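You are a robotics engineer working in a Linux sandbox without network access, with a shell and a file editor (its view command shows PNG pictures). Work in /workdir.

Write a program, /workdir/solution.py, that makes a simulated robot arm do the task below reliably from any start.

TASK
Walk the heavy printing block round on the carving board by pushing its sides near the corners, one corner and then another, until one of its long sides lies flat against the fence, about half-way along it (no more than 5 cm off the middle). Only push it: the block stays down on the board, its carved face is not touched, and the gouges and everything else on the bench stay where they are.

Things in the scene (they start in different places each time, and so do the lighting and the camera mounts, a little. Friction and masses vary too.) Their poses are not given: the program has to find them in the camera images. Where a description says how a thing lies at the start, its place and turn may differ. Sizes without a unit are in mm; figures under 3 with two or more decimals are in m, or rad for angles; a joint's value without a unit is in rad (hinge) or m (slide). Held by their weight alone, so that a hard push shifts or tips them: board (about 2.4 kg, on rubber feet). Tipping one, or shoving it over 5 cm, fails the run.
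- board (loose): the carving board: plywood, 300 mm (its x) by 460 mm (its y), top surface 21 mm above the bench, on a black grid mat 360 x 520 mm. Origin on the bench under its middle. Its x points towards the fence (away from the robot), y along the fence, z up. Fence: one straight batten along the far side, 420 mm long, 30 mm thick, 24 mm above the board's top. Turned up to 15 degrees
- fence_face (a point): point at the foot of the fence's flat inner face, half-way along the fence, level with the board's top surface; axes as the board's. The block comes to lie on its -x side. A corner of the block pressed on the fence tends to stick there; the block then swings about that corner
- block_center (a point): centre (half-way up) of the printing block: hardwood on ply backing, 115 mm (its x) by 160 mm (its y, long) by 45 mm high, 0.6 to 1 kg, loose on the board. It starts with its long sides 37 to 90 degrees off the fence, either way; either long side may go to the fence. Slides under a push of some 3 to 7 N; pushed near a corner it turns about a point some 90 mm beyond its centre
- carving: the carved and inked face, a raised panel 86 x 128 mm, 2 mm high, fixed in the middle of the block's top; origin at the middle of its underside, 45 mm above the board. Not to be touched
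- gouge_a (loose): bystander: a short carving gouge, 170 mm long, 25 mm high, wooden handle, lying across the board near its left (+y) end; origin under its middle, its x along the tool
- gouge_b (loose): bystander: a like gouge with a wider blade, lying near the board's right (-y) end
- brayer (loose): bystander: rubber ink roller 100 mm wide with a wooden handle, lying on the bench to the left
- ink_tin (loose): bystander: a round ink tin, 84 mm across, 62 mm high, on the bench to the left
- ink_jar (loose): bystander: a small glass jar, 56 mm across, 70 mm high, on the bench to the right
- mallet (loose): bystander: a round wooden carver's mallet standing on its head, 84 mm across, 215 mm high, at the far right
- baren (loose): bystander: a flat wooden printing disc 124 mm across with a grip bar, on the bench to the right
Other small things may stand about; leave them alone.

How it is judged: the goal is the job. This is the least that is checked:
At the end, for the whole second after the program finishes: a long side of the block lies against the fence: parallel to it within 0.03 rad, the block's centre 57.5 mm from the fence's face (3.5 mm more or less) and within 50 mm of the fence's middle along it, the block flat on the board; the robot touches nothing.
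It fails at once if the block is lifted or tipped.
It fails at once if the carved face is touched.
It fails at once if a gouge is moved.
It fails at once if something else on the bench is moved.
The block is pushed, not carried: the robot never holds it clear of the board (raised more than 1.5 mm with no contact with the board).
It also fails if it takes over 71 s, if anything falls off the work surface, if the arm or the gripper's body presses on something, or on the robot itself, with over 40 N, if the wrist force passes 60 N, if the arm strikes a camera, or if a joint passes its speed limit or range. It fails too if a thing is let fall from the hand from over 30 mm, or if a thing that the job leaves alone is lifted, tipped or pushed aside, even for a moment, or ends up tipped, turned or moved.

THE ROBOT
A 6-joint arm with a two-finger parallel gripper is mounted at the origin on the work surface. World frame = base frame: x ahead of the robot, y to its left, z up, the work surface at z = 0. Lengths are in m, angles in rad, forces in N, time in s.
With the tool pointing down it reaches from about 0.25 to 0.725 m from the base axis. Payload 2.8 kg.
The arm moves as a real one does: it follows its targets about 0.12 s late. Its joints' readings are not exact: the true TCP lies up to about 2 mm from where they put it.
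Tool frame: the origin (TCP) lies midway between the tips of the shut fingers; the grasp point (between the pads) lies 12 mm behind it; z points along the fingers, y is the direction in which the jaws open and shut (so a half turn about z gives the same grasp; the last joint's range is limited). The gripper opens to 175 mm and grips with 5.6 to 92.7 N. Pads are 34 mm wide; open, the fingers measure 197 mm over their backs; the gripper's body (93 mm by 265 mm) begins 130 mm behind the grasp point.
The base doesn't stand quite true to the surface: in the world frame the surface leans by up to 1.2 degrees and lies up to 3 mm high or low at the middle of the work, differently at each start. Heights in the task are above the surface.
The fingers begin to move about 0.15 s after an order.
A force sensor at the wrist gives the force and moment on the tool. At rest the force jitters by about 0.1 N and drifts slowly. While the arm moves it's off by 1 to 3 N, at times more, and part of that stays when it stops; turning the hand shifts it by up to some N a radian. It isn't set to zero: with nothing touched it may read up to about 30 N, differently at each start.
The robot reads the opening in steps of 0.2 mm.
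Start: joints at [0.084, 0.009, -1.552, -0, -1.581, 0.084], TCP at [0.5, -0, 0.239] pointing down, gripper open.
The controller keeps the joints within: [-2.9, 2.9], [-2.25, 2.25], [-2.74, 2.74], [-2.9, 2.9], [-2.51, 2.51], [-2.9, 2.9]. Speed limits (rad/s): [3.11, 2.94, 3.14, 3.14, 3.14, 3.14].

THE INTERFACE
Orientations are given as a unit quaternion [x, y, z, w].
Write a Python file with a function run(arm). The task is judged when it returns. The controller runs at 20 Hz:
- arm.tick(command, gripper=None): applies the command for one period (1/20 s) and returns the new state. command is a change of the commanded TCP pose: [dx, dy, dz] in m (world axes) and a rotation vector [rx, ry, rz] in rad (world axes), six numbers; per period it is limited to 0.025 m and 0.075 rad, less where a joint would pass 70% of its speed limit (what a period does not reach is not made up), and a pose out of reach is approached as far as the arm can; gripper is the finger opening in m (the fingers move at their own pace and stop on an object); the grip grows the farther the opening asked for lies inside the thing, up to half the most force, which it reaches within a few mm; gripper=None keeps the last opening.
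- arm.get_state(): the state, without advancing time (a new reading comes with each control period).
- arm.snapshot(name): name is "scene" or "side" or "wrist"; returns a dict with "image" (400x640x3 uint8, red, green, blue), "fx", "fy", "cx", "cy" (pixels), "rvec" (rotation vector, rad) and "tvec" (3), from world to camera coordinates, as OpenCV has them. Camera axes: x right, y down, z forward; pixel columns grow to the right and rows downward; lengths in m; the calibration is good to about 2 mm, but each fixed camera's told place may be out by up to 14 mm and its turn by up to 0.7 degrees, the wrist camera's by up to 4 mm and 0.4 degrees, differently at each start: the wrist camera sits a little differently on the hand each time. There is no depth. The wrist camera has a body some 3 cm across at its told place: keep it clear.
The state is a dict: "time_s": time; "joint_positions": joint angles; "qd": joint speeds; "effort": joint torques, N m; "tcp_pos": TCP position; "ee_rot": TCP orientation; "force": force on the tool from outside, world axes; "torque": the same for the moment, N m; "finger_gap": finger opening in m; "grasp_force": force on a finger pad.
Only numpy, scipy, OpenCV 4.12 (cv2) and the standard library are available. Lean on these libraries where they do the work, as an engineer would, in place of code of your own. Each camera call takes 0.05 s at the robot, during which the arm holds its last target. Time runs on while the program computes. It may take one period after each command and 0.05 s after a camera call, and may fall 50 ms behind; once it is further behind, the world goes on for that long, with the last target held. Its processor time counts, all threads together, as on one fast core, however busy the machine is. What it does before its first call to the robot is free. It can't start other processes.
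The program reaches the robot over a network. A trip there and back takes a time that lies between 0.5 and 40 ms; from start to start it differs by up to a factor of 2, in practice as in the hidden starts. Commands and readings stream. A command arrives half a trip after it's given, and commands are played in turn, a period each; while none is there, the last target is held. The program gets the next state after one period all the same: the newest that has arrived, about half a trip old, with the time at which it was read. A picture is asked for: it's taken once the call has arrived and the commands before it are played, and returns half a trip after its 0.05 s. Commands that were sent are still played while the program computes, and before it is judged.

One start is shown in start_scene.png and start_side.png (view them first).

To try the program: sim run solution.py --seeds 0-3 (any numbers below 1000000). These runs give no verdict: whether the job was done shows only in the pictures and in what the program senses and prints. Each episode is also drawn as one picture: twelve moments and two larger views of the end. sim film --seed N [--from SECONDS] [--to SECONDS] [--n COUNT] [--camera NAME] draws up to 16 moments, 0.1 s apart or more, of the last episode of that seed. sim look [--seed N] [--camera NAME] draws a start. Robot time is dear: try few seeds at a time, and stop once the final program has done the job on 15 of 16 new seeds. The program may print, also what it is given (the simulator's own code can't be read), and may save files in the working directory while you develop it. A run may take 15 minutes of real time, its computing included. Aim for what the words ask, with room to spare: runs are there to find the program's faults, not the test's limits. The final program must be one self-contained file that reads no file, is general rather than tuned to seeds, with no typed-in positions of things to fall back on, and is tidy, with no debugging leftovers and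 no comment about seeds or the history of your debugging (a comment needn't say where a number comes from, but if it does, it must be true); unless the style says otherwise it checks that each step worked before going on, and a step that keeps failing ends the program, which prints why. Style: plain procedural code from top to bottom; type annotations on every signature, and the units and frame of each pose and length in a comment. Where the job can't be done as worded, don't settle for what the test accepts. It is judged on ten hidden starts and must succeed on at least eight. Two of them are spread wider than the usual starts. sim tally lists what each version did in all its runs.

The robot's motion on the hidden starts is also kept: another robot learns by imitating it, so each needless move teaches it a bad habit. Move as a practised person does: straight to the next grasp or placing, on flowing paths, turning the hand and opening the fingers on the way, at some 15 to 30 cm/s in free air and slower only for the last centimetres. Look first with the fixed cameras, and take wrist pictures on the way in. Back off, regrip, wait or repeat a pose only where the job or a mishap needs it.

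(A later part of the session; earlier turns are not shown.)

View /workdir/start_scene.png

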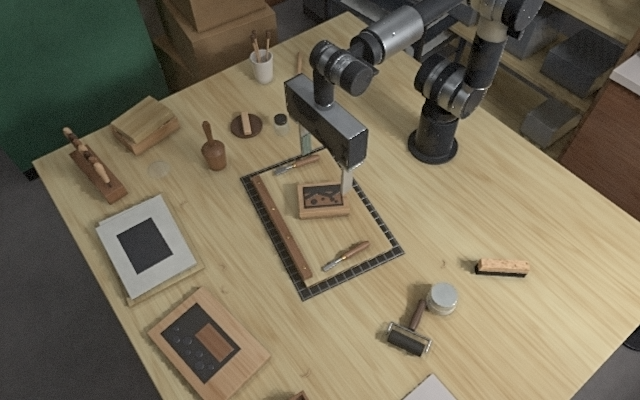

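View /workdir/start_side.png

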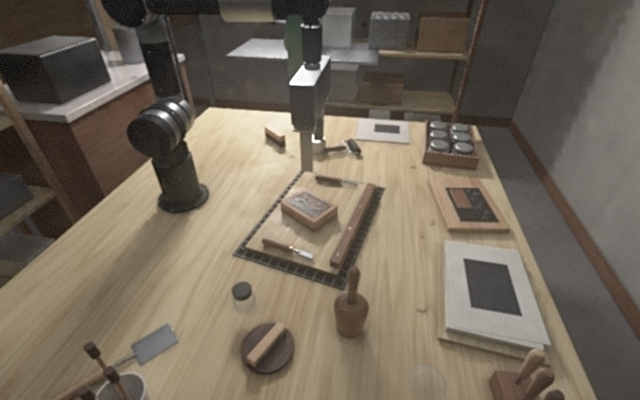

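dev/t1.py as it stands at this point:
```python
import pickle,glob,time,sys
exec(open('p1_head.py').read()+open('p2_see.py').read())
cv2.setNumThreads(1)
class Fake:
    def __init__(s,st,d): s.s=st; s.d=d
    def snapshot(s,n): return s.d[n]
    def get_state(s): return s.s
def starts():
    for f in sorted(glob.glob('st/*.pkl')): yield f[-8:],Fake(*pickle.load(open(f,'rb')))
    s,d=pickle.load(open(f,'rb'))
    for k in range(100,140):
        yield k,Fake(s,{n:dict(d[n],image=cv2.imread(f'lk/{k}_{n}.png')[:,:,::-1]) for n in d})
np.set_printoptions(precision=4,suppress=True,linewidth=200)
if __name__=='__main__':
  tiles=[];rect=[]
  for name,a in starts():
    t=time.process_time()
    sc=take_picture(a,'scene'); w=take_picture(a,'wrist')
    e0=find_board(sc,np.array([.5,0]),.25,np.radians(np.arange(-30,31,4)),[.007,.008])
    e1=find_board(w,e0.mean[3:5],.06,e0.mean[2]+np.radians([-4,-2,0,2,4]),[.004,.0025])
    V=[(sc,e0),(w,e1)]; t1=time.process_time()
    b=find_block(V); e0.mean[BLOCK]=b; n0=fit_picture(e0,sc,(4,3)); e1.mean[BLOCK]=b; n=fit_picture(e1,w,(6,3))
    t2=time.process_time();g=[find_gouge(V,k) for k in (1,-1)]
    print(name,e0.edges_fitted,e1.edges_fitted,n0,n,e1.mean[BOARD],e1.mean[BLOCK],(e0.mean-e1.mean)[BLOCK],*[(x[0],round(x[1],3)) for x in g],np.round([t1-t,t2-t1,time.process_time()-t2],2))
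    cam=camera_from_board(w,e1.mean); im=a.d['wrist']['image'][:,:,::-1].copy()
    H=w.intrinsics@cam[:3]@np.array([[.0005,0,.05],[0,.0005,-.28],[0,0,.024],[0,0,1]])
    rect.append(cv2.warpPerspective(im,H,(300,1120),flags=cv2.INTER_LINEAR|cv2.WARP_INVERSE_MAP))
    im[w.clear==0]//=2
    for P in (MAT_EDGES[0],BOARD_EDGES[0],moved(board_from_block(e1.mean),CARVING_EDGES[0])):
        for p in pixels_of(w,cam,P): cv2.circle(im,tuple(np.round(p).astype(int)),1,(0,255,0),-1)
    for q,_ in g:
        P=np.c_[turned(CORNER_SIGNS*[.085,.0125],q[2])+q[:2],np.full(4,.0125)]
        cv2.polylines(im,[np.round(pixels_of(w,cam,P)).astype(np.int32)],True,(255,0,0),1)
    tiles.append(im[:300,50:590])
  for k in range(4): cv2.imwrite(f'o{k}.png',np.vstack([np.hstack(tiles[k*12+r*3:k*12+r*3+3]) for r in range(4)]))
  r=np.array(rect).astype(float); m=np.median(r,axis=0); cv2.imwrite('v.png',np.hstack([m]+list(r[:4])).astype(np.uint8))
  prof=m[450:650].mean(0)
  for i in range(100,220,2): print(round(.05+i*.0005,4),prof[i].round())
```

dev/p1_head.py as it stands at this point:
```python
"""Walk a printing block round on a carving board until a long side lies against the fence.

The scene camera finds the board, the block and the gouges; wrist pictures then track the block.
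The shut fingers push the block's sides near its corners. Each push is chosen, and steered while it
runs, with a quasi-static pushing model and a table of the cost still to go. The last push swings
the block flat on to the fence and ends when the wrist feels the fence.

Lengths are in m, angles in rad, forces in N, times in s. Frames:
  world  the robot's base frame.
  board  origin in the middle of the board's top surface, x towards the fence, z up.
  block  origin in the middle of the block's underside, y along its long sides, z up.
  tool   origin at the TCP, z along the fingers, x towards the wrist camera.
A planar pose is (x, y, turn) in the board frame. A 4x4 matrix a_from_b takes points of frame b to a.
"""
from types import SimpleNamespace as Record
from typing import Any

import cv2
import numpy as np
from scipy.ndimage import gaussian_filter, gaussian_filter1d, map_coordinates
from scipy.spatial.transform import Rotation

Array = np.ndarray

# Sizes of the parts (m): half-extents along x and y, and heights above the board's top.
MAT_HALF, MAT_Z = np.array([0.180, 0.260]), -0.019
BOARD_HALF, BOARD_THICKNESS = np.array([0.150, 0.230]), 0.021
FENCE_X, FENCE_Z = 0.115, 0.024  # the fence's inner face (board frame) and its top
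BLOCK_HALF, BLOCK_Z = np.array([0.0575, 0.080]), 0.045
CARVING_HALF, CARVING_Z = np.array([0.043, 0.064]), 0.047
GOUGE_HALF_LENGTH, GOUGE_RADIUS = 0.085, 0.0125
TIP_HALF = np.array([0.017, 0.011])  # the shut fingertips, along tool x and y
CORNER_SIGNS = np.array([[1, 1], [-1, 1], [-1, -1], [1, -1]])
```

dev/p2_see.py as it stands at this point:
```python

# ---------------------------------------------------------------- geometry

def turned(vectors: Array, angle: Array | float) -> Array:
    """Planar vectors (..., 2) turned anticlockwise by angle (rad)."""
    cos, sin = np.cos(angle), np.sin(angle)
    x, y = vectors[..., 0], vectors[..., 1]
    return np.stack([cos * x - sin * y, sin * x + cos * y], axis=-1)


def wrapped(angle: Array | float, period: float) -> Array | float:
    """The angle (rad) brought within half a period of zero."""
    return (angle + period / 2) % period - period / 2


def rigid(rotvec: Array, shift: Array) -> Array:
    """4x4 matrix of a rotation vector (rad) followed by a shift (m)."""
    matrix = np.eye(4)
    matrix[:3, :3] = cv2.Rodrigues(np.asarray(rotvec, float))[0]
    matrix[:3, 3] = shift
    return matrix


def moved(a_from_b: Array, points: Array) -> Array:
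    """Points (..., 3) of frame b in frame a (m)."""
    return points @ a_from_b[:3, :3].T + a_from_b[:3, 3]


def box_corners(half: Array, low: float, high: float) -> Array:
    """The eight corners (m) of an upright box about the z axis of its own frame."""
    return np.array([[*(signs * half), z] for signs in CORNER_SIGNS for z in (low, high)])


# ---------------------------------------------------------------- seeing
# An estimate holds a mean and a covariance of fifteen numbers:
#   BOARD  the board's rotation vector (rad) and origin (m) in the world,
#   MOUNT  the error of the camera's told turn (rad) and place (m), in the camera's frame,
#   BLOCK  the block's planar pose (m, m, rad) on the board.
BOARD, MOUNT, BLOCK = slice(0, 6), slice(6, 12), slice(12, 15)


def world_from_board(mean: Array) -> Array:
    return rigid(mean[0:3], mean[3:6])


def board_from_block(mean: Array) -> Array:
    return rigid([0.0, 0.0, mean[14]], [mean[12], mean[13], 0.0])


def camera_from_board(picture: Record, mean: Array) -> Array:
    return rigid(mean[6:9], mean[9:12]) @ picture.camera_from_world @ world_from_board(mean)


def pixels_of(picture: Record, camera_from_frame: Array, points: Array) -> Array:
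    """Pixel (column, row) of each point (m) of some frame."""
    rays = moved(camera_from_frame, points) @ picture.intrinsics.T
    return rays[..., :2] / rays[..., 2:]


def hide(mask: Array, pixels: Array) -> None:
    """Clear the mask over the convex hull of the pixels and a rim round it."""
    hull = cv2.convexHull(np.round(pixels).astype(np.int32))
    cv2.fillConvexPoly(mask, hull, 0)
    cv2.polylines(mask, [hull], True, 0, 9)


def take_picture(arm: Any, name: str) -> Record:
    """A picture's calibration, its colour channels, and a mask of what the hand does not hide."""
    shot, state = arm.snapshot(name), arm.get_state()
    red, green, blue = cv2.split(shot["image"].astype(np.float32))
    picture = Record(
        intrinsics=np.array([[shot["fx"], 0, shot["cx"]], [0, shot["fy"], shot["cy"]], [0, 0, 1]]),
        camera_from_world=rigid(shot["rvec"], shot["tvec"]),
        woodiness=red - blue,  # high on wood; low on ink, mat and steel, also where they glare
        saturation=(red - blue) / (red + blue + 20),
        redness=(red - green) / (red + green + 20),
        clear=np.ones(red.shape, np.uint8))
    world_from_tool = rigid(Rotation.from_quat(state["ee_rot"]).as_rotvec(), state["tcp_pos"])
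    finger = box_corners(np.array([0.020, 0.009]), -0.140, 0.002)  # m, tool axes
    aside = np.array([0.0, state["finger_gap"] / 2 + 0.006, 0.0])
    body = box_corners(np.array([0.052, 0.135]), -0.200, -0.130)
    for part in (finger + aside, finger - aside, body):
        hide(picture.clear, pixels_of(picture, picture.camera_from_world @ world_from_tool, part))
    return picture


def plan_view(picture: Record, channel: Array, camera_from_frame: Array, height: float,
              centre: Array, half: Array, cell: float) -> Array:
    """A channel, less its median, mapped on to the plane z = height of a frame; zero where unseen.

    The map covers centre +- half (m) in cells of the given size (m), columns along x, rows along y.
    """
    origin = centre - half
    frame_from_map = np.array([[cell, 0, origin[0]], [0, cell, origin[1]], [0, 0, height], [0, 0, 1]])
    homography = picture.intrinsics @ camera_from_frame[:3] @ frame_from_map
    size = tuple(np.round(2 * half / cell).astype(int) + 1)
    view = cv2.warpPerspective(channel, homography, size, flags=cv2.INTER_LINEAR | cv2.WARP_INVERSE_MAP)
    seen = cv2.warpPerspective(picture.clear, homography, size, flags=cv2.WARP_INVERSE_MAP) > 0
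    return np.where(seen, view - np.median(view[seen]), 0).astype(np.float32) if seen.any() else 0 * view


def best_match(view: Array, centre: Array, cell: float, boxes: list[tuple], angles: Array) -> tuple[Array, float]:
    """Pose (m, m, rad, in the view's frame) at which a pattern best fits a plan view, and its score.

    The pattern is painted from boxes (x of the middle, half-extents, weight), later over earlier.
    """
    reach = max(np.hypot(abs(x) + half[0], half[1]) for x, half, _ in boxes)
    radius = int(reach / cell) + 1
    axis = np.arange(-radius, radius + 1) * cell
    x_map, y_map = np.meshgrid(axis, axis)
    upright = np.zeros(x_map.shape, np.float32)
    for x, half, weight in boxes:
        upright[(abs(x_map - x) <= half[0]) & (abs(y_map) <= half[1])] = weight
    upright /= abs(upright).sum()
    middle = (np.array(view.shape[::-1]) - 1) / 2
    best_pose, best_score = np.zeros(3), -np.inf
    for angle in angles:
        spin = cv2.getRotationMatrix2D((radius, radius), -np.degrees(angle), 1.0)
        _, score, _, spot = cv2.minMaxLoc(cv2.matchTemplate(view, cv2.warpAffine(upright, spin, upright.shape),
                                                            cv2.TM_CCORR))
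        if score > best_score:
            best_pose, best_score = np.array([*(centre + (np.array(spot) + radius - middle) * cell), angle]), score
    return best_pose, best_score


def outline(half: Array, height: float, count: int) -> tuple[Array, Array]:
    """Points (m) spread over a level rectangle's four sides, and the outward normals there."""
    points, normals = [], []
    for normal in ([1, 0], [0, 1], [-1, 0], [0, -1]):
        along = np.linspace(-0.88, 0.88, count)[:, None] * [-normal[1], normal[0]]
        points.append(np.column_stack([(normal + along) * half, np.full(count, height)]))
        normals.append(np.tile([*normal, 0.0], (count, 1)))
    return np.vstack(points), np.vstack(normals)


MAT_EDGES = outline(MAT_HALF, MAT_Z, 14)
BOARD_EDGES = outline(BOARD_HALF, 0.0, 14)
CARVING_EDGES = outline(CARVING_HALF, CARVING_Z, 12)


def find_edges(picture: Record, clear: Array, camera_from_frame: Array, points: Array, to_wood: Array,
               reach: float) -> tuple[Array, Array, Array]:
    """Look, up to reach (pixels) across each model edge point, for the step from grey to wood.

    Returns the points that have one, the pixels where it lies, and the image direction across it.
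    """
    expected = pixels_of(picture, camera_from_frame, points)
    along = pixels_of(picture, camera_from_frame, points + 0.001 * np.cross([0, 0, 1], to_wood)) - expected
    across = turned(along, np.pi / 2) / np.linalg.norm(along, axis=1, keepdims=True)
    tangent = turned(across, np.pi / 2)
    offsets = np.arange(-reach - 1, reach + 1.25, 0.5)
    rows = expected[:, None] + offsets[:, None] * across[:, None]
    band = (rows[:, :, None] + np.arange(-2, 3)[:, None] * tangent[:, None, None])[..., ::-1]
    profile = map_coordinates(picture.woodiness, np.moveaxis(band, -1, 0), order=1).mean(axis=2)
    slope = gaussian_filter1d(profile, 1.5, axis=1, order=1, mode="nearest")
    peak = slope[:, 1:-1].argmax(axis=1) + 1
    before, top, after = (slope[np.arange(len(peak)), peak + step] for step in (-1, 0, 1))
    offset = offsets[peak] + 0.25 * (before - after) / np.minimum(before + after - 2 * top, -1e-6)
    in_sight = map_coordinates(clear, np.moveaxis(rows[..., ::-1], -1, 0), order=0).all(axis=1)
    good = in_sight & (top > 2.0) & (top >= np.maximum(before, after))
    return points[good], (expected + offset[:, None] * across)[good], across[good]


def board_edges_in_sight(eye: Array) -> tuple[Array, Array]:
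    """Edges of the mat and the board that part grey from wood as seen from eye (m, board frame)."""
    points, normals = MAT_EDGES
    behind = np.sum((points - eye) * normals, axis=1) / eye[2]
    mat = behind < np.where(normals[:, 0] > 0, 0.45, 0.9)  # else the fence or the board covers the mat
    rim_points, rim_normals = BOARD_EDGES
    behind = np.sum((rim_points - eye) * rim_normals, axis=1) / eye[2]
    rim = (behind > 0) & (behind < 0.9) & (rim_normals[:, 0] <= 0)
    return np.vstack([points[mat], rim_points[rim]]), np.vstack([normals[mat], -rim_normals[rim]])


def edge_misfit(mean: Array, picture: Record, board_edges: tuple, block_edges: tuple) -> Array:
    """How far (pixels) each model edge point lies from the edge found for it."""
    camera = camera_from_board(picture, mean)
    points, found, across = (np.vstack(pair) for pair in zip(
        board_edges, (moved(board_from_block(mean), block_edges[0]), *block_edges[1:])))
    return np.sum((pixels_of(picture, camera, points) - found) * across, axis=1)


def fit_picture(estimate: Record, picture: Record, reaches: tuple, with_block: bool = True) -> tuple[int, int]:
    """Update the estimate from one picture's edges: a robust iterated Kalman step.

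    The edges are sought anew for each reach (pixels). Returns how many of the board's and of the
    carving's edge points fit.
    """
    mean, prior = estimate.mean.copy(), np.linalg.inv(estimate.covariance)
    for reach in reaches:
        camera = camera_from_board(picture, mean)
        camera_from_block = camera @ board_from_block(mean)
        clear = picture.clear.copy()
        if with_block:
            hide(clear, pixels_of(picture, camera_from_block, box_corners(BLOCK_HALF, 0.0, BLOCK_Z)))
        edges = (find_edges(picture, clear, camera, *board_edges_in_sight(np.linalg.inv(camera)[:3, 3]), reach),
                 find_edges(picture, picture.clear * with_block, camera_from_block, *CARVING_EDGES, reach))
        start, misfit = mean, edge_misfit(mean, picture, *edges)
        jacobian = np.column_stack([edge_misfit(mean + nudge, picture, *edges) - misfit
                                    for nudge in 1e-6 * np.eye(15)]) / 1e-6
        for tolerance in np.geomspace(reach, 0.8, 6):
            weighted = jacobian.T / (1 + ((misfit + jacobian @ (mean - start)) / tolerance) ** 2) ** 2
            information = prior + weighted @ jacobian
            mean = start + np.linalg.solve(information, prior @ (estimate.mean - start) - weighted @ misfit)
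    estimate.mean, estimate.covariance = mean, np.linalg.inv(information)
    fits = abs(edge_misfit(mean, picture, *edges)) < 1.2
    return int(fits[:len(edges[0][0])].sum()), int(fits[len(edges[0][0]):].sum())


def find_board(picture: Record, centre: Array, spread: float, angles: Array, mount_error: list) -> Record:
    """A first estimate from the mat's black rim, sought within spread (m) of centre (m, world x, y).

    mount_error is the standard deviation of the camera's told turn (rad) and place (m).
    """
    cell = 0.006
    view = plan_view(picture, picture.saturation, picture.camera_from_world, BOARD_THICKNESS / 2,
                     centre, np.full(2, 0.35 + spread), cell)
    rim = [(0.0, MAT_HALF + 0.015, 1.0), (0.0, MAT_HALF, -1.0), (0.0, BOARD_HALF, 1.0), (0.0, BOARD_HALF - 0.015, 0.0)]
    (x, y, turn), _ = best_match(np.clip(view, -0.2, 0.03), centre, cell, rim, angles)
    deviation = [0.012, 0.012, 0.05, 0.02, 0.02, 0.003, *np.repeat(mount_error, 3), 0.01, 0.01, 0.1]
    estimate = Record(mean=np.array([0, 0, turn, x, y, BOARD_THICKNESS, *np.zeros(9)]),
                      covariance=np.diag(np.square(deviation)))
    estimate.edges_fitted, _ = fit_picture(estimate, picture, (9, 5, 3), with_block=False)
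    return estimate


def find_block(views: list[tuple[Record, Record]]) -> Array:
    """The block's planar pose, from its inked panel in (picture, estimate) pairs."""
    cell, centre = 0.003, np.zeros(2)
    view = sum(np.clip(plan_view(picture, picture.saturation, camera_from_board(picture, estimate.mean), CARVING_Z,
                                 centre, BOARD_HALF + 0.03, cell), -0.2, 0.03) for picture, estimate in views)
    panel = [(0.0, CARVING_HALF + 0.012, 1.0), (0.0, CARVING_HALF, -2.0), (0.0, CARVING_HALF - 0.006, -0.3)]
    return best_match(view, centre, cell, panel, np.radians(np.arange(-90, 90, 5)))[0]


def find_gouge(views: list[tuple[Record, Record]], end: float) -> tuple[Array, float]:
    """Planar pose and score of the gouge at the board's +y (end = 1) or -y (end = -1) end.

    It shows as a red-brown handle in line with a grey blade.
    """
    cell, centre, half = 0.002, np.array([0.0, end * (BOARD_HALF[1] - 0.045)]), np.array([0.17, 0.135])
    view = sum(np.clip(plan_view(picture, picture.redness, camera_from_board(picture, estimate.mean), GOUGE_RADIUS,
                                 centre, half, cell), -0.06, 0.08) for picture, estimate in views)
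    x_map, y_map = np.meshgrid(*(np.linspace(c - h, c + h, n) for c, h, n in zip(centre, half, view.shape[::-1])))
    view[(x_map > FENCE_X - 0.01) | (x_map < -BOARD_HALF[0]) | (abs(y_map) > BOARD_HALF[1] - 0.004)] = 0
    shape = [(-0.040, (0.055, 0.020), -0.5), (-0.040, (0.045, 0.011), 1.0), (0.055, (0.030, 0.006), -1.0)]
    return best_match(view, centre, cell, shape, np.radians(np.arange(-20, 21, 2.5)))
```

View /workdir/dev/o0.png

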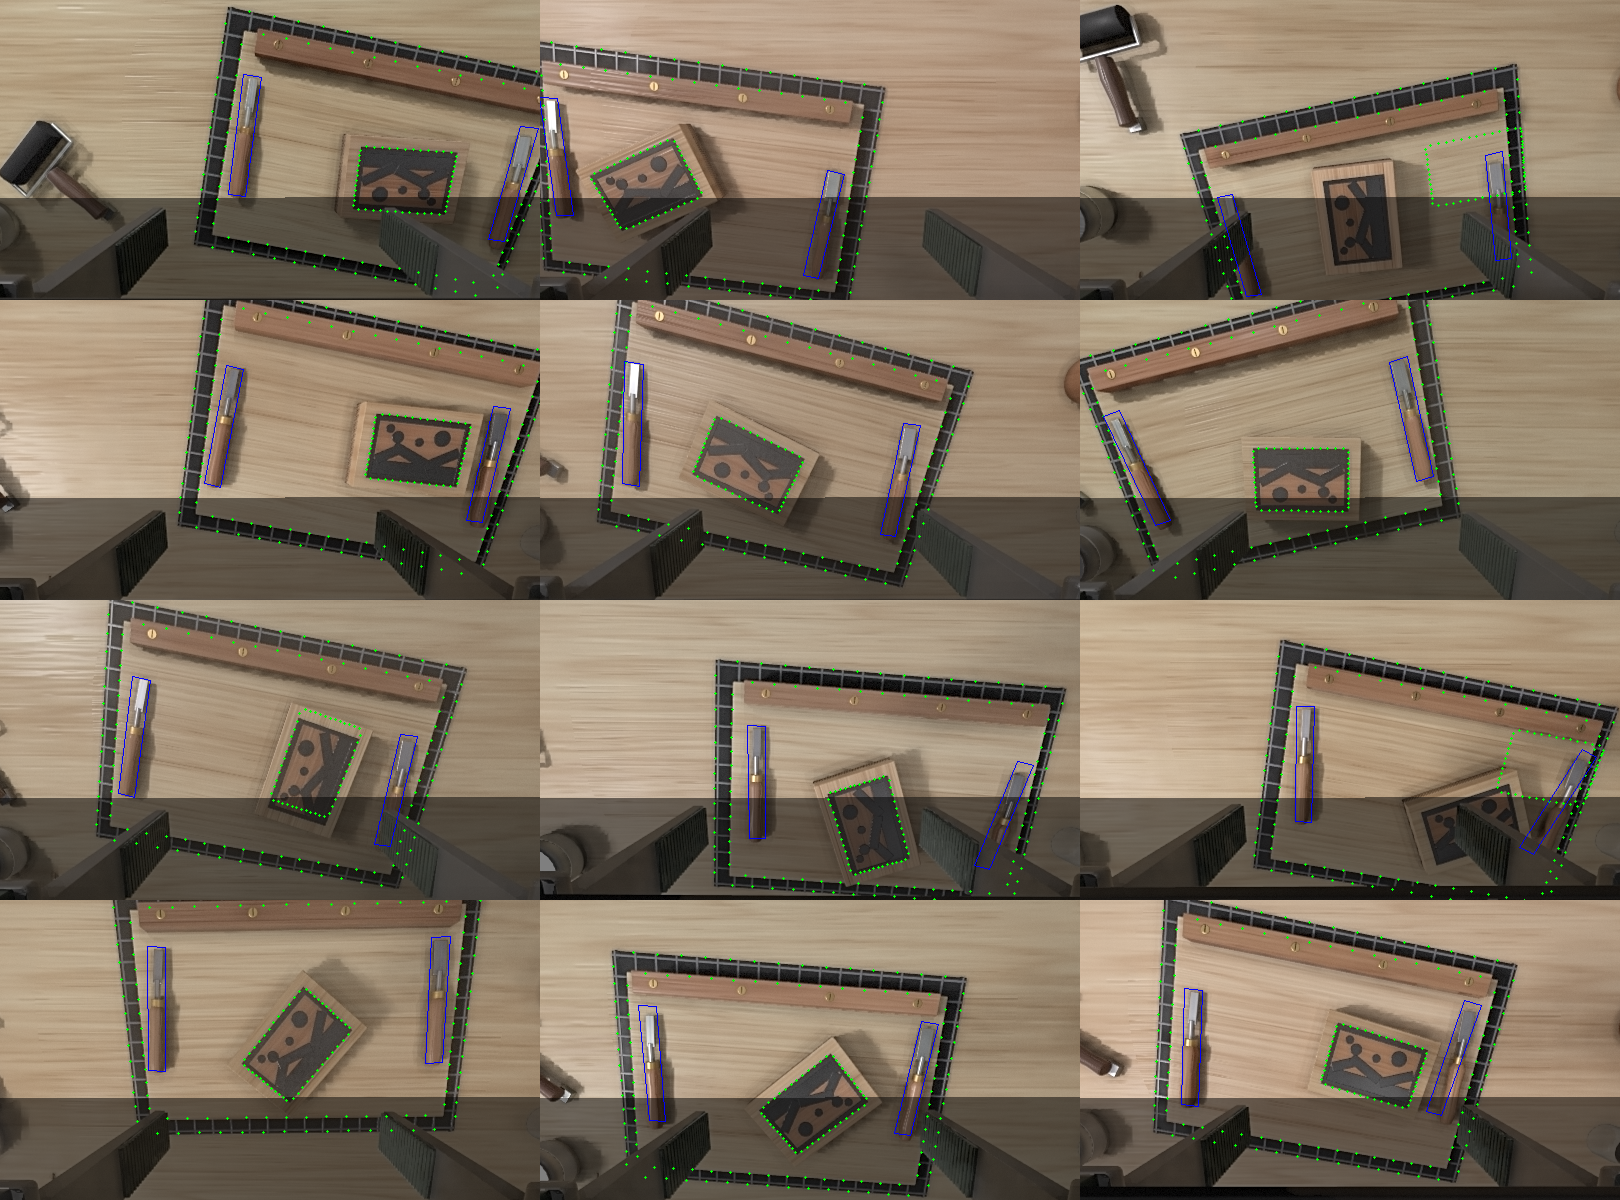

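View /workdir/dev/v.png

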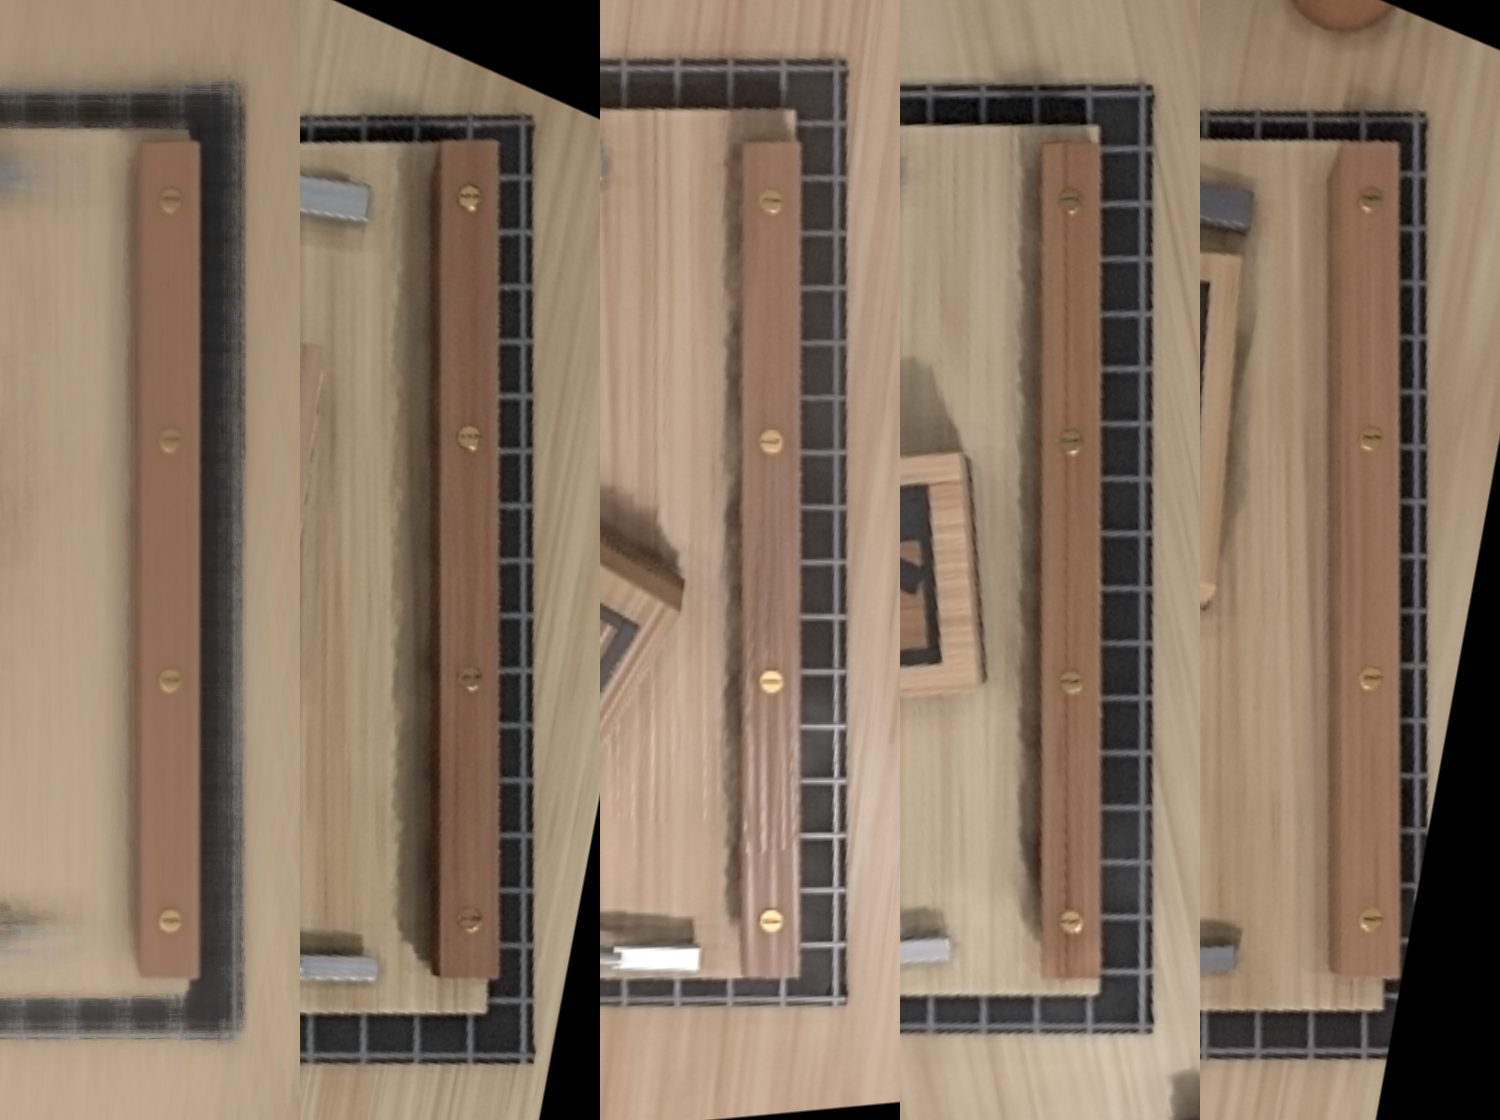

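```bash
cd /workdir/dev; python3 - <<'E'
import re
h=open('p1_head.py').read()
h=h.replace("FENCE_X, FENCE_Z = 0.115, 0.024  # the fence's inner face (board frame) and its top","FENCE_HALF, FENCE_Z = np.array([0.015, 0.210]), 0.024\nFENCE_X = BOARD_HALF[0] - 2 * FENCE_HALF[0]  # its inner face, board frame; its back is flush with the board")
open('p1_head.py','w').write(h)
s=open('p2_see.py').read()
s=s.replace("np.array([0.052, 0.135]), -0.200, -0.130)","np.array([0.024, 0.135]), -0.220, -0.128)")
s=s.replace("woodiness=red - blue,","woodiness=red - KB * blue,").replace("        saturation=(red - blue) / (red + blue + 20),\n","")
s=s.replace("plan_view(picture, picture.saturation,","plan_view(picture, picture.woodiness,")
s=s.replace("np.clip(view, -0.2, 0.03)","np.clip(view, -60, 10)").replace("centre, BOARD_HALF + 0.03, cell), -0.2, 0.03)","centre, np.array([0.18, 0.22]), cell), -60, 10)")
s=s.replace("CARVING_HALF - 0.006, -0.3)","CARVING_HALF - 0.006, -0.5)")
s=s.replace("cell = 0.006","cell = 0.008")
s=s.replace("0.002, np.array([0.0, end * (BOARD_HALF[1] - 0.045)]), np.array([0.17, 0.135])","0.002, np.array([0.0, end * (BOARD_HALF[1] - 0.045)]), np.array([0.16, 0.08])")
s=s.replace('''    reach = max(np.hypot(abs(x) + half[0], half[1]) for x, half, _ in boxes)
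    radius = int(reach / cell) + 1
    axis = np.arange(-radius, radius + 1) * cell
    x_map, y_map = np.meshgrid(axis, axis)
    upright = np.zeros(x_map.shape, np.float32)
    for x, half, weight in boxes:
        upright[(abs(x_map - x) <= half[0]) & (abs(y_map) <= half[1])] = weight
    upright /= abs(upright).sum()
''','''    corners = np.vstack([CORNER_SIGNS * half + [x, 0] for x, half, _ in boxes])
    radius = (abs(turned(corners, angles[:, None])).max(axis=(0, 1)) / cell).astype(int) + 1
    x_map, y_map = np.meshgrid(*(np.arange(-r, r + 1) * cell for r in radius))
    upright = np.zeros(x_map.shape, np.float32)
    for x, half, weight in boxes:
        cover = np.clip((half[0] - abs(x_map - x)) / cell + 0.5, 0, 1) * np.clip((half[1] - abs(y_map)) / cell + 0.5, 0, 1)
        upright += cover * (weight - upright)
    upright /= abs(upright).sum()
''').replace("(radius, radius), -np","radius.tolist(), -np").replace("spin, upright.shape)","spin, upright.shape[::-1])")
s=s.replace('''    return np.vstack([points[mat], rim_points[rim]]), np.vstack([normals[mat], -rim_normals[rim]])''','''    back_points, back_normals = FENCE_EDGES[0] + [FENCE_X + FENCE_HALF[0], 0, 0], FENCE_EDGES[1]
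    behind = np.sum((back_points - eye) * back_normals, axis=1) / eye[2]
    back = (behind > 0) & (behind < 0.45) & (back_normals[:, 0] > 0)
    return (np.vstack([points[mat], rim_points[rim], back_points[back]]),
            np.vstack([normals[mat], -rim_normals[rim], -back_normals[back]]))''')
s=s.replace("CARVING_EDGES = ","FENCE_EDGES = outline(FENCE_HALF, FENCE_Z, 20)\nCARVING_EDGES = ")
open('p2_see.py','w').write(s)
t=open('t1.py').read()
t=t[:t.index("  r=np.array(rect)")].replace("cv2.setNumThreads(1)","cv2.setNumThreads(1); KB=float(sys.argv[1]) if len(sys.argv)>1 else .7")
t=t.replace("tiles=[]","S=[];tiles=[]").replace("    cam=camera","    S.append([e0.edges_fitted,e1.edges_fitted,*n0,*n,e1.mean[5]*1e3,*(e0.mean-e1.mean)[BLOCK]*1e3,*e1.mean[MOUNT]*1e3])\n    cam=camera")
t+="  S=np.array(S);print(S.mean(0).round(1),S.std(0).round(1),S.min(0).round(1),sep='\\n')\n"
open('t1.py','w').write(t)
E
export OMP_NUM_THREADS=1; for k in 1 .7 .4 0; do python3 t1.py $k | tail -3; done;  python3 t1.py .6
```

View /workdir/dev/o0.png

```text
[64.8 80.9 63.4 36.1 80.7 42.9 20.1  1.   3.  -4.4 -0.   0.2  0.1  0.  -0.1  0.6]
[10.  11.4  8.7  6.7 11.2  6.5  1.6  1.3  1.7 12.8  0.8  0.8  0.2  0.   0.3  1.1]
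[ 42.   62.   42.   21.   62.   22.   17.1  -1.7  -0.  -38.5  -1.4  -1.4  -0.3  -0.1  -0.6  -1.4]
[69.6 81.8 67.9 42.4 81.2 42.9 20.2 -0.1  0.5 -1.5  0.2  0.2  0.1  0.  -0.1  0.6]
[ 7.5 10.8  6.6  7.2 10.9  6.5  1.6  0.5  0.7  4.   0.8  0.8  0.2  0.   0.3  1. ]
[ 53.   62.   53.   23.   62.   22.   17.2  -1.1  -1.7 -15.8  -1.3  -1.4  -0.3  -0.1  -0.6  -1.5]
[69.2 81.3 67.6 42.4 81.  42.9 20.2 -0.1  0.4 -1.3  0.2  0.2  0.1  0.  -0.1  0.6]
[ 7.6 10.7  6.9  7.2 10.6  6.5  1.6  0.4  0.7  3.8  0.8  0.8  0.2  0.   0.2  1.1]
[ 53.   62.   53.   23.   62.   22.   17.2  -1.1  -1.6 -14.9  -1.2  -1.4  -0.3  -0.1  -0.5  -1.5]
[69.  80.9 67.3 42.4 80.6 42.9 20.2 -0.2  0.3 -1.1  0.3  0.2  0.1  0.  -0.1  0.6]
[ 7.6 10.6  6.9  7.2 10.5  6.5  1.6  0.4  0.7  3.7  0.8  0.8  0.2  0.1  0.2  1.1]
[ 53.   62.   53.   23.   62.   22.   17.1  -1.2  -1.6 -14.7  -1.1  -1.4  -0.3  -0.1  -0.5  -1.5]
6732.pkl 56 85 (56, 42) (85, 39) [-0.0057 -0.0102 -0.1897  0.5199 -0.1593  0.0232] [-0.0054 -0.0211  0.1288] [-0.0007  0.0003 -0.0024] (array([0.008 , 0.203 , 0.0436]), 0.07) (array([ 0.006 , -0.195 ,  0.0873]), 0.064) [0.17 0.04 0.16]
2216.pkl 74 85 (74, 48) (85, 39) [ 0.004   0.0074 -0.1249  0.4946  0.1696  0.0215] [0.0022 0.0573 0.5292] [ 0.0001  0.0001 -0.003 ] (array([0.014 , 0.203 , 0.0873]), 0.064) (array([-0.022, -0.197,  0.   ]), 0.033) [0.17 0.04 0.16]
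8875.pkl 60 62 (60, 23) (62, 36) [-0.0127  0.0017  0.1946  0.4459 -0.0208  0.0184] [0.0068 0.0102 1.4954] [ 0.0002  0.0012 -0.0085] (array([-0.012,  0.203,  0.   ]), 0.03) (array([-0.024, -0.203,  0.   ]), 0.016) [0.17 0.04 0.16]
1165.pkl 67 98 (67, 48) (98, 48) [ 0.0033  0.0097 -0.1796  0.5569 -0.1342  0.0189] [ 0.0046 -0.0632  0.0748] [-0.0001 -0.0002  0.0014] (array([-0.014 ,  0.203 , -0.0436]), 0.06) (array([-0.004 , -0.193 ,  0.0873]), 0.056) [0.17 0.04 0.16]
9846.pkl 73 86 (73, 48) (86, 48) [ 0.0134  0.0021 -0.2341  0.5482  0.0523  0.0206] [-0.0253  0.0289 -0.2225] [-0.0006 -0.0001 -0.0016] (array([-0.012 ,  0.205 ,  0.0873]), 0.06) (array([-0.006 , -0.191 ,  0.0873]), 0.06) [0.17 0.04 0.16]
0681.pkl 81 94 (74, 48) (92, 46) [-0.0077  0.0052  0.2239  0.5599  0.1174  0.0222] [-0.0578 -0.0374 -0.2367] [-0.0004  0.0006 -0.0003] (array([-0.002 ,  0.199 ,  0.0873]), 0.074) (array([-0.016 , -0.203 ,  0.0436]), 0.072) [0.17 0.04 0.16]
7863.pkl 67 87 (67, 39) (87, 48) [-0.0034 -0.0112 -0.1821  0.5348  0.0033  0.0208] [-0.0039 -0.0602  1.4286] [-0.0004  0.0003 -0.0035] (array([-0.006 ,  0.197 , -0.0436]), 0.051) (array([-0.012 , -0.195 ,  0.0436]), 0.028) [0.17 0.04 0.16]
2783.pkl 59 75 (59, 30) (75, 33) [ 0.0008 -0.003  -0.0765  0.4789 -0.1061  0.0212] [-0.0362  0.0216 -1.1841] [ 0.0004  0.0014 -0.0116] (array([0.004 , 0.189 , 0.0436]), 0.05) (array([-0.02  , -0.191 , -0.0873]), 0.024) [0.17 0.04 0.16]
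0756.pkl 53 76 (53, 29) (76, 27) [ 0.0089 -0.0087 -0.182   0.4802 -0.1217  0.0182] [-0.0262 -0.0564  0.5123] [ 0.0002  0.001  -0.0018] (array([0.008 , 0.197 , 0.1309]), 0.053) (array([ 0.024 , -0.199 , -0.1745]), 0.037) [0.17 0.04 0.16]
100 84 71 (79, 48) (70, 48) [-0.007   0.0101  0.0144  0.5937 -0.0368  0.0198] [-0.037   0.0045  0.8669] [ 0.0006  0.0007 -0.0003] (array([ 0.014 ,  0.199 , -0.0873]), 0.046) (array([ 0.02  , -0.195 ,  0.0436]), 0.047) [0.17 0.04 0.16]
101 72 70 (71, 40) (70, 48) [-0.001  -0.0123 -0.073   0.492   0.0438  0.0197] [-0.0141 -0.0471  0.744 ] [ 0.0002 -0.0017 -0.002 ] (array([0.02  , 0.191 , 0.0436]), 0.057) (array([ 0.02  , -0.197 , -0.0873]), 0.048) [0.17 0.04 0.16]
102 68 87 (68, 48) (87, 48) [ 0.0058 -0.0002 -0.1825  0.5427  0.0408  0.0172] [-0.0007 -0.0722 -0.1073] [0.0008 0.0003 0.0017] (array([-0.03  ,  0.193 ,  0.0436]), 0.062) (array([ 0.016, -0.197,  0.   ]), 0.046) [0.17 0.04 0.16]
103 81 91 (76, 48) (90, 43) [-0.0001 -0.006   0.1729  0.5719  0.0631  0.0186] [-0.0446  0.0349  0.6688] [0.     0.0003 0.0007] (array([0.002 , 0.195 , 0.0873]), 0.058) (array([-0.012 , -0.191 , -0.0873]), 0.051) [0.17 0.04 0.16]
104 61 75 (56, 40) (74, 41) [ 0.0034  0.0052 -0.1019  0.5142  0.0194  0.0204] [-0.0465  0.0428  0.5723] [-0.      0.      0.0039] (array([0.02  , 0.197 , 0.1309]), 0.065) (array([ 0.018 , -0.197 ,  0.0436]), 0.044) [0.17 0.04 0.16]
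105 74 74 (68, 42) (74, 48) [-0.0023  0.0053  0.0039  0.5198  0.0273  0.0223] [-0.0455  0.0124  0.3533] [-0.0002  0.0003  0.0034] (array([0.002 , 0.193 , 0.0873]), 0.055) (array([-0.024, -0.201,  0.   ]), 0.039) [0.17 0.04 0.16]
106 76 71 (73, 48) (71, 48) [ 0.0074 -0.0071 -0.0254  0.5922 -0.0449  0.0209] [-0.0369 -0.034  -0.383 ] [ 0.0004  0.0013 -0.0008] (array([-0.02  ,  0.191 , -0.0873]), 0.06) (array([ 0.022 , -0.203 , -0.1309]), 0.059) [0.17 0.04 0.16]
107 62 80 (62, 44) (80, 40) [-0.0047  0.0029  0.1166  0.5099 -0.0914  0.0196] [-0.0307 -0.0401  0.2231] [0.0003 0.0003 0.0008] (array([-0.03  ,  0.201 , -0.0436]), 0.075) (array([-0.038 , -0.203 ,  0.1309]), 0.069) [0.17 0.04 0.16]
108 61 71 (61, 36) (71, 46) [ 0.0014 -0.0153 -0.0845  0.4968 -0.0335  0.0201] [-0.017  -0.0557  1.1188] [-0.0011  0.0007 -0.0002] (array([-0.012,  0.199,  0.   ]), 0.035) (array([-0.01  , -0.199 , -0.1745]), 0.031) [0.17 0.04 0.16]
109 65 91 (65, 47) (91, 48) [-0.0197 -0.0127 -0.0933  0.5345 -0.0578  0.023 ] [-0.0141  0.0322 -0.5783] [-0.0002 -0.     -0.0058] (array([0.006, 0.205, 0.   ]), 0.06) (array([ 0.008 , -0.201 ,  0.0873]), 0.054) [0.17 0.04 0.16]
110 69 69 (66, 31) (69, 40) [ 0.0001 -0.0175  0.1805  0.4847  0.0307  0.0216] [-0.0343  0.0184 -1.0332] [ 0.0001  0.0014 -0.0056] (array([-0.028 ,  0.193 ,  0.0436]), 0.035) (array([-0.03  , -0.197 ,  0.0436]), 0.044) [0.17 0.04 0.16]
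111 60 62 (60, 27) (62, 41) [-0.0062 -0.0021 -0.0102  0.4535 -0.0241  0.0221] [-0.0142 -0.0201 -0.2808] [-0.0006  0.0001  0.003 ] (array([0.01  , 0.189 , 0.0436]), 0.036) (array([-0.012 , -0.191 , -0.0436]), 0.027) [0.17 0.04 0.16]
112 72 85 (72, 44) (86, 42) [-0.0041 -0.0123 -0.2423  0.5066  0.1109  0.0186] [-0.0041 -0.0239  0.0343] [-0.0003 -0.0013  0.0033] (array([-0.02  ,  0.199 ,  0.0873]), 0.062) (array([ 0.02 , -0.193,  0.   ]), 0.049) [0.17 0.04 0.16]
113 61 76 (61, 46) (76, 34) [-0.0086  0.0035  0.0477  0.479  -0.1095  0.0216] [-0.0028 -0.059   1.2488] [ 0.0004  0.0014 -0.0052] (array([-0.03  ,  0.199 ,  0.0436]), 0.051) (array([-0.01  , -0.199 ,  0.0436]), 0.046) [0.17 0.04 0.16]
114 59 67 (59, 29) (66, 22) [-0.0084 -0.0051  0.0981  0.4727 -0.1834  0.0197] [-0.0355  0.0123  1.1099] [ 0.0003 -0.0002  0.0004] (array([ 0.014 ,  0.191 , -0.1309]), 0.045) (array([-0.008 , -0.201 ,  0.1309]), 0.057) [0.17 0.04 0.16]
115 78 94 (74, 48) (92, 46) [-0.0021  0.0001  0.1535  0.5665  0.0636  0.0172] [-0.0464  0.021   0.507 ] [0.0003 0.0001 0.0005] (array([-0.014 ,  0.193 , -0.0436]), 0.053) (array([-0.012 , -0.203 ,  0.0436]), 0.059) [0.17 0.04 0.16]
116 74 86 (68, 48) (86, 34) [ 0.0044 -0.0077 -0.1264  0.501   0.1263  0.0213] [-0.0439  0.03    0.0187] [-0.0008 -0.0004  0.0026] (array([-0.012,  0.189,  0.   ]), 0.066) (array([-0.014 , -0.195 , -0.0436]), 0.06) [0.17 0.04 0.18]
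117 73 76 (72, 39) (76, 48) [ 0.0074 -0.0006 -0.1102  0.5057  0.0703  0.0193] [-0.0195 -0.0527  1.2129] [-0.0004  0.0007 -0.001 ] (array([0.01 , 0.199, 0.   ]), 0.051) (array([-0.02 , -0.195,  0.   ]), 0.037) [0.18 0.04 0.16]
118 78 97 (78, 45) (96, 48) [ 0.0073 -0.0027  0.1228  0.5465  0.0713  0.0193] [-0.0323 -0.0242 -0.7246] [-0.001   0.0005 -0.0005] (array([-0.002 ,  0.193 , -0.0436]), 0.058) (array([-0.002 , -0.191 , -0.0873]), 0.061) [0.17 0.04 0.16]
119 75 81 (74, 48) (81, 48) [ 0.0003  0.0005 -0.1886  0.5905 -0.0468  0.0205] [-0.0127 -0.0136 -0.7296] [-0.0002  0.0004  0.0011] (array([-0.006 ,  0.203 ,  0.0873]), 0.069) (array([-0.016, -0.195,  0.   ]), 0.053) [0.17 0.04 0.16]
120 66 97 (66, 48) (97, 41) [-0.0123  0.0053  0.0676  0.5343 -0.1528  0.0189] [-0.0026 -0.0458  0.6612] [-0.0004  0.      0.0008] (array([0.018, 0.199, 0.   ]), 0.058) (array([-0.02  , -0.201 , -0.0436]), 0.053) [0.17 0.04 0.16]
121 76 80 (76, 48) (66, 39) [-0.0004  0.0003 -0.1208  0.5284  0.1938  0.0221] [-0.0008  0.0195 -0.7482] [-0.0006  0.0009 -0.0004] (array([0.02  , 0.199 , 0.0873]), 0.069) (array([-0.034 , -0.191 , -0.0436]), 0.064) [0.17 0.04 0.16]
122 75 100 (74, 48) (100, 48) [-0.0077 -0.0044  0.0829  0.5648 -0.0866  0.0194] [-0.009  -0.0067 -0.5597] [-0.0007  0.0007  0.0012] (array([0.004, 0.189, 0.   ]), 0.053) (array([-0.018 , -0.195 ,  0.0436]), 0.05) [0.17 0.04 0.16]
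123 66 80 (64, 42) (79, 48) [ 0.0032  0.0035 -0.161   0.5245 -0.0167  0.0225] [-0.0388 -0.0273 -1.3592] [-0.0001  0.001  -0.0047] (array([ 0.01  ,  0.201 , -0.0436]), 0.069) (array([ 0.022, -0.201,  0.   ]), 0.049) [0.17 0.04 0.16]
124 67 66 (67, 35) (66, 48) [0.0006 0.0107 0.2102 0.4734 0.0082 0.0193] [-0.0166 -0.0367  0.1106] [-0.      0.0011 -0.0063] (array([0.016, 0.193, 0.   ]), 0.037) (array([-0.014, -0.203,  0.   ]), 0.043) [0.18 0.04 0.16]
125 77 98 (64, 48) (94, 38) [ 0.0055 -0.0061 -0.1674  0.5497  0.1008  0.0205] [-0.0696  0.0071  0.039 ] [-0.     -0.0005  0.0015] (array([-0.02  ,  0.191 ,  0.0873]), 0.06) (array([-0.026 , -0.193 , -0.0873]), 0.051) [0.18 0.04 0.16]
126 80 84 (79, 48) (84, 48) [-0.0158 -0.0016  0.2365  0.5815  0.0044  0.0201] [-0.0179 -0.0461  0.3628] [-0.     -0.      0.0001] (array([-0.002 ,  0.191 , -0.0873]), 0.056) (array([-0.034 , -0.197 , -0.0436]), 0.068) [0.17 0.04 0.16]
127 80 88 (74, 48) (88, 48) [ 0.0013 -0.0112  0.1998  0.5709 -0.0318  0.0181] [-0.0377 -0.0301  0.0182] [ 0.0001  0.0008 -0.0014] (array([-0.022 ,  0.189 , -0.0436]), 0.053) (array([ 0.016 , -0.199 , -0.0436]), 0.066) [0.17 0.04 0.16]
128 58 76 (58, 41) (76, 36) [ 0.0023  0.0012 -0.1677  0.5042 -0.0819  0.0195] [-0.0033 -0.0596 -0.264 ] [-0.0007  0.0011 -0.0032] (array([-0.038 ,  0.199 ,  0.0436]), 0.07) (array([ 0.034 , -0.201 ,  0.0436]), 0.044) [0.17 0.04 0.16]
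129 78 90 (78, 48) (90, 48) [ 0.0029 -0.0089  0.189   0.5827 -0.1139  0.0202] [-0.007  -0.0591 -0.1437] [ 0.0001  0.0007 -0.0039] (array([0.014 , 0.193 , 0.1309]), 0.062) (array([-0.036 , -0.195 ,  0.0873]), 0.061) [0.17 0.04 0.16]
130 60 69 (60, 36) (69, 41) [ 0.004  -0.0005 -0.0468  0.4871  0.0207  0.0216] [-0.0379 -0.048  -0.7484] [-0.0004  0.0004 -0.0015] (array([0.008 , 0.189 , 0.0873]), 0.045) (array([ 0.004, -0.201,  0.   ]), 0.032) [0.18 0.04 0.16]
131 70 95 (69, 48) (95, 48) [-0.0052 -0.0006 -0.178   0.5586 -0.0399  0.0193] [-0.0161  0.0345 -0.0363] [0.0007 0.0001 0.0044] (array([0.    , 0.203 , 0.0873]), 0.067) (array([ 0.006 , -0.203 , -0.0873]), 0.053) [0.17 0.04 0.16]
132 72 98 (72, 48) (98, 48) [-0.0052 -0.0044  0.0212  0.5703 -0.0989  0.0228] [ 0.0013 -0.0195 -0.0168] [0.0001 0.0003 0.0001] (array([-0.02  ,  0.201 ,  0.0873]), 0.059) (array([-0.036 , -0.195 , -0.0436]), 0.051) [0.17 0.04 0.16]
133 77 100 (77, 48) (100, 48) [-0.0085 -0.0076  0.0295  0.5524 -0.0267  0.0212] [-0.0083  0.0592  0.1027] [-0.0006  0.     -0.0029] (array([-0.002 ,  0.197 ,  0.0873]), 0.056) (array([-0.024 , -0.197 ,  0.0436]), 0.06) [0.17 0.04 0.16]
134 69 72 (66, 38) (72, 48) [ 0.0032  0.0108  0.129   0.5097 -0.0478  0.0177] [-0.0511  0.0367  0.145 ] [ 0.0007  0.0014 -0.0053] (array([-0.028,  0.193,  0.   ]), 0.057) (array([-0.034 , -0.201 , -0.0873]), 0.052) [0.17 0.04 0.16]
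135 68 69 (68, 41) (68, 45) [-0.0181  0.01    0.239   0.4824 -0.0111  0.0179] [0.0052 0.0712 0.1808] [ 0.0003  0.0004 -0.0025] (array([ 0.014 ,  0.197 , -0.0873]), 0.031) (array([-0.024, -0.193,  0.   ]), 0.042) [0.17 0.04 0.16]
136 66 68 (64, 25) (68, 33) [-0.0041  0.0022  0.1682  0.4802 -0.0454  0.0188] [-0.0424  0.0359 -1.4454] [-0.0002  0.0029 -0.0153] (array([0.014 , 0.189 , 0.0873]), 0.058) (array([ 0.004 , -0.205 ,  0.1309]), 0.059) [0.17 0.04 0.16]
137 63 78 (63, 48) (78, 47) [-0.0117 -0.0058  0.0547  0.4965 -0.0954  0.0198] [-0.0041  0.027  -0.5116] [ 0.0004  0.0011 -0.0027] (array([-0.032 ,  0.197 ,  0.0873]), 0.066) (array([ 0.008, -0.197,  0.   ]), 0.065) [0.17 0.04 0.16]
138 74 87 (66, 48) (87, 29) [-0.0013  0.001   0.2116  0.5018  0.1412  0.0192] [-0.0434  0.05   -0.2164] [-0.0005 -0.0007  0.0049] (array([-0.022,  0.197,  0.   ]), 0.05) (array([-0.028 , -0.201 , -0.0436]), 0.06) [0.17 0.04 0.16]
139 72 84 (72, 43) (84, 48) [-0.0014  0.009  -0.2187  0.5184  0.0958  0.0219] [-0.0077 -0.0355  1.4334] [0.0001 0.0008 0.0025] (array([ 0.014 ,  0.199 , -0.0436]), 0.055) (array([-0.02  , -0.191 , -0.0436]), 0.045) [0.17 0.04 0.16]
[69.5 81.7 67.8 42.4 81.1 42.9 20.2 -0.1  0.5 -1.3  0.2  0.2  0.1  0.  -0.1  0.6]
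[ 7.5 10.7  6.7  7.2 10.8  6.5  1.6  0.4  0.7  3.9  0.8  0.8  0.2  0.   0.2  1.1]
[ 53.   62.   53.   23.   62.   22.   17.2  -1.1  -1.7 -15.3  -1.2  -1.4  -0.3  -0.1  -0.5  -1.5]
```

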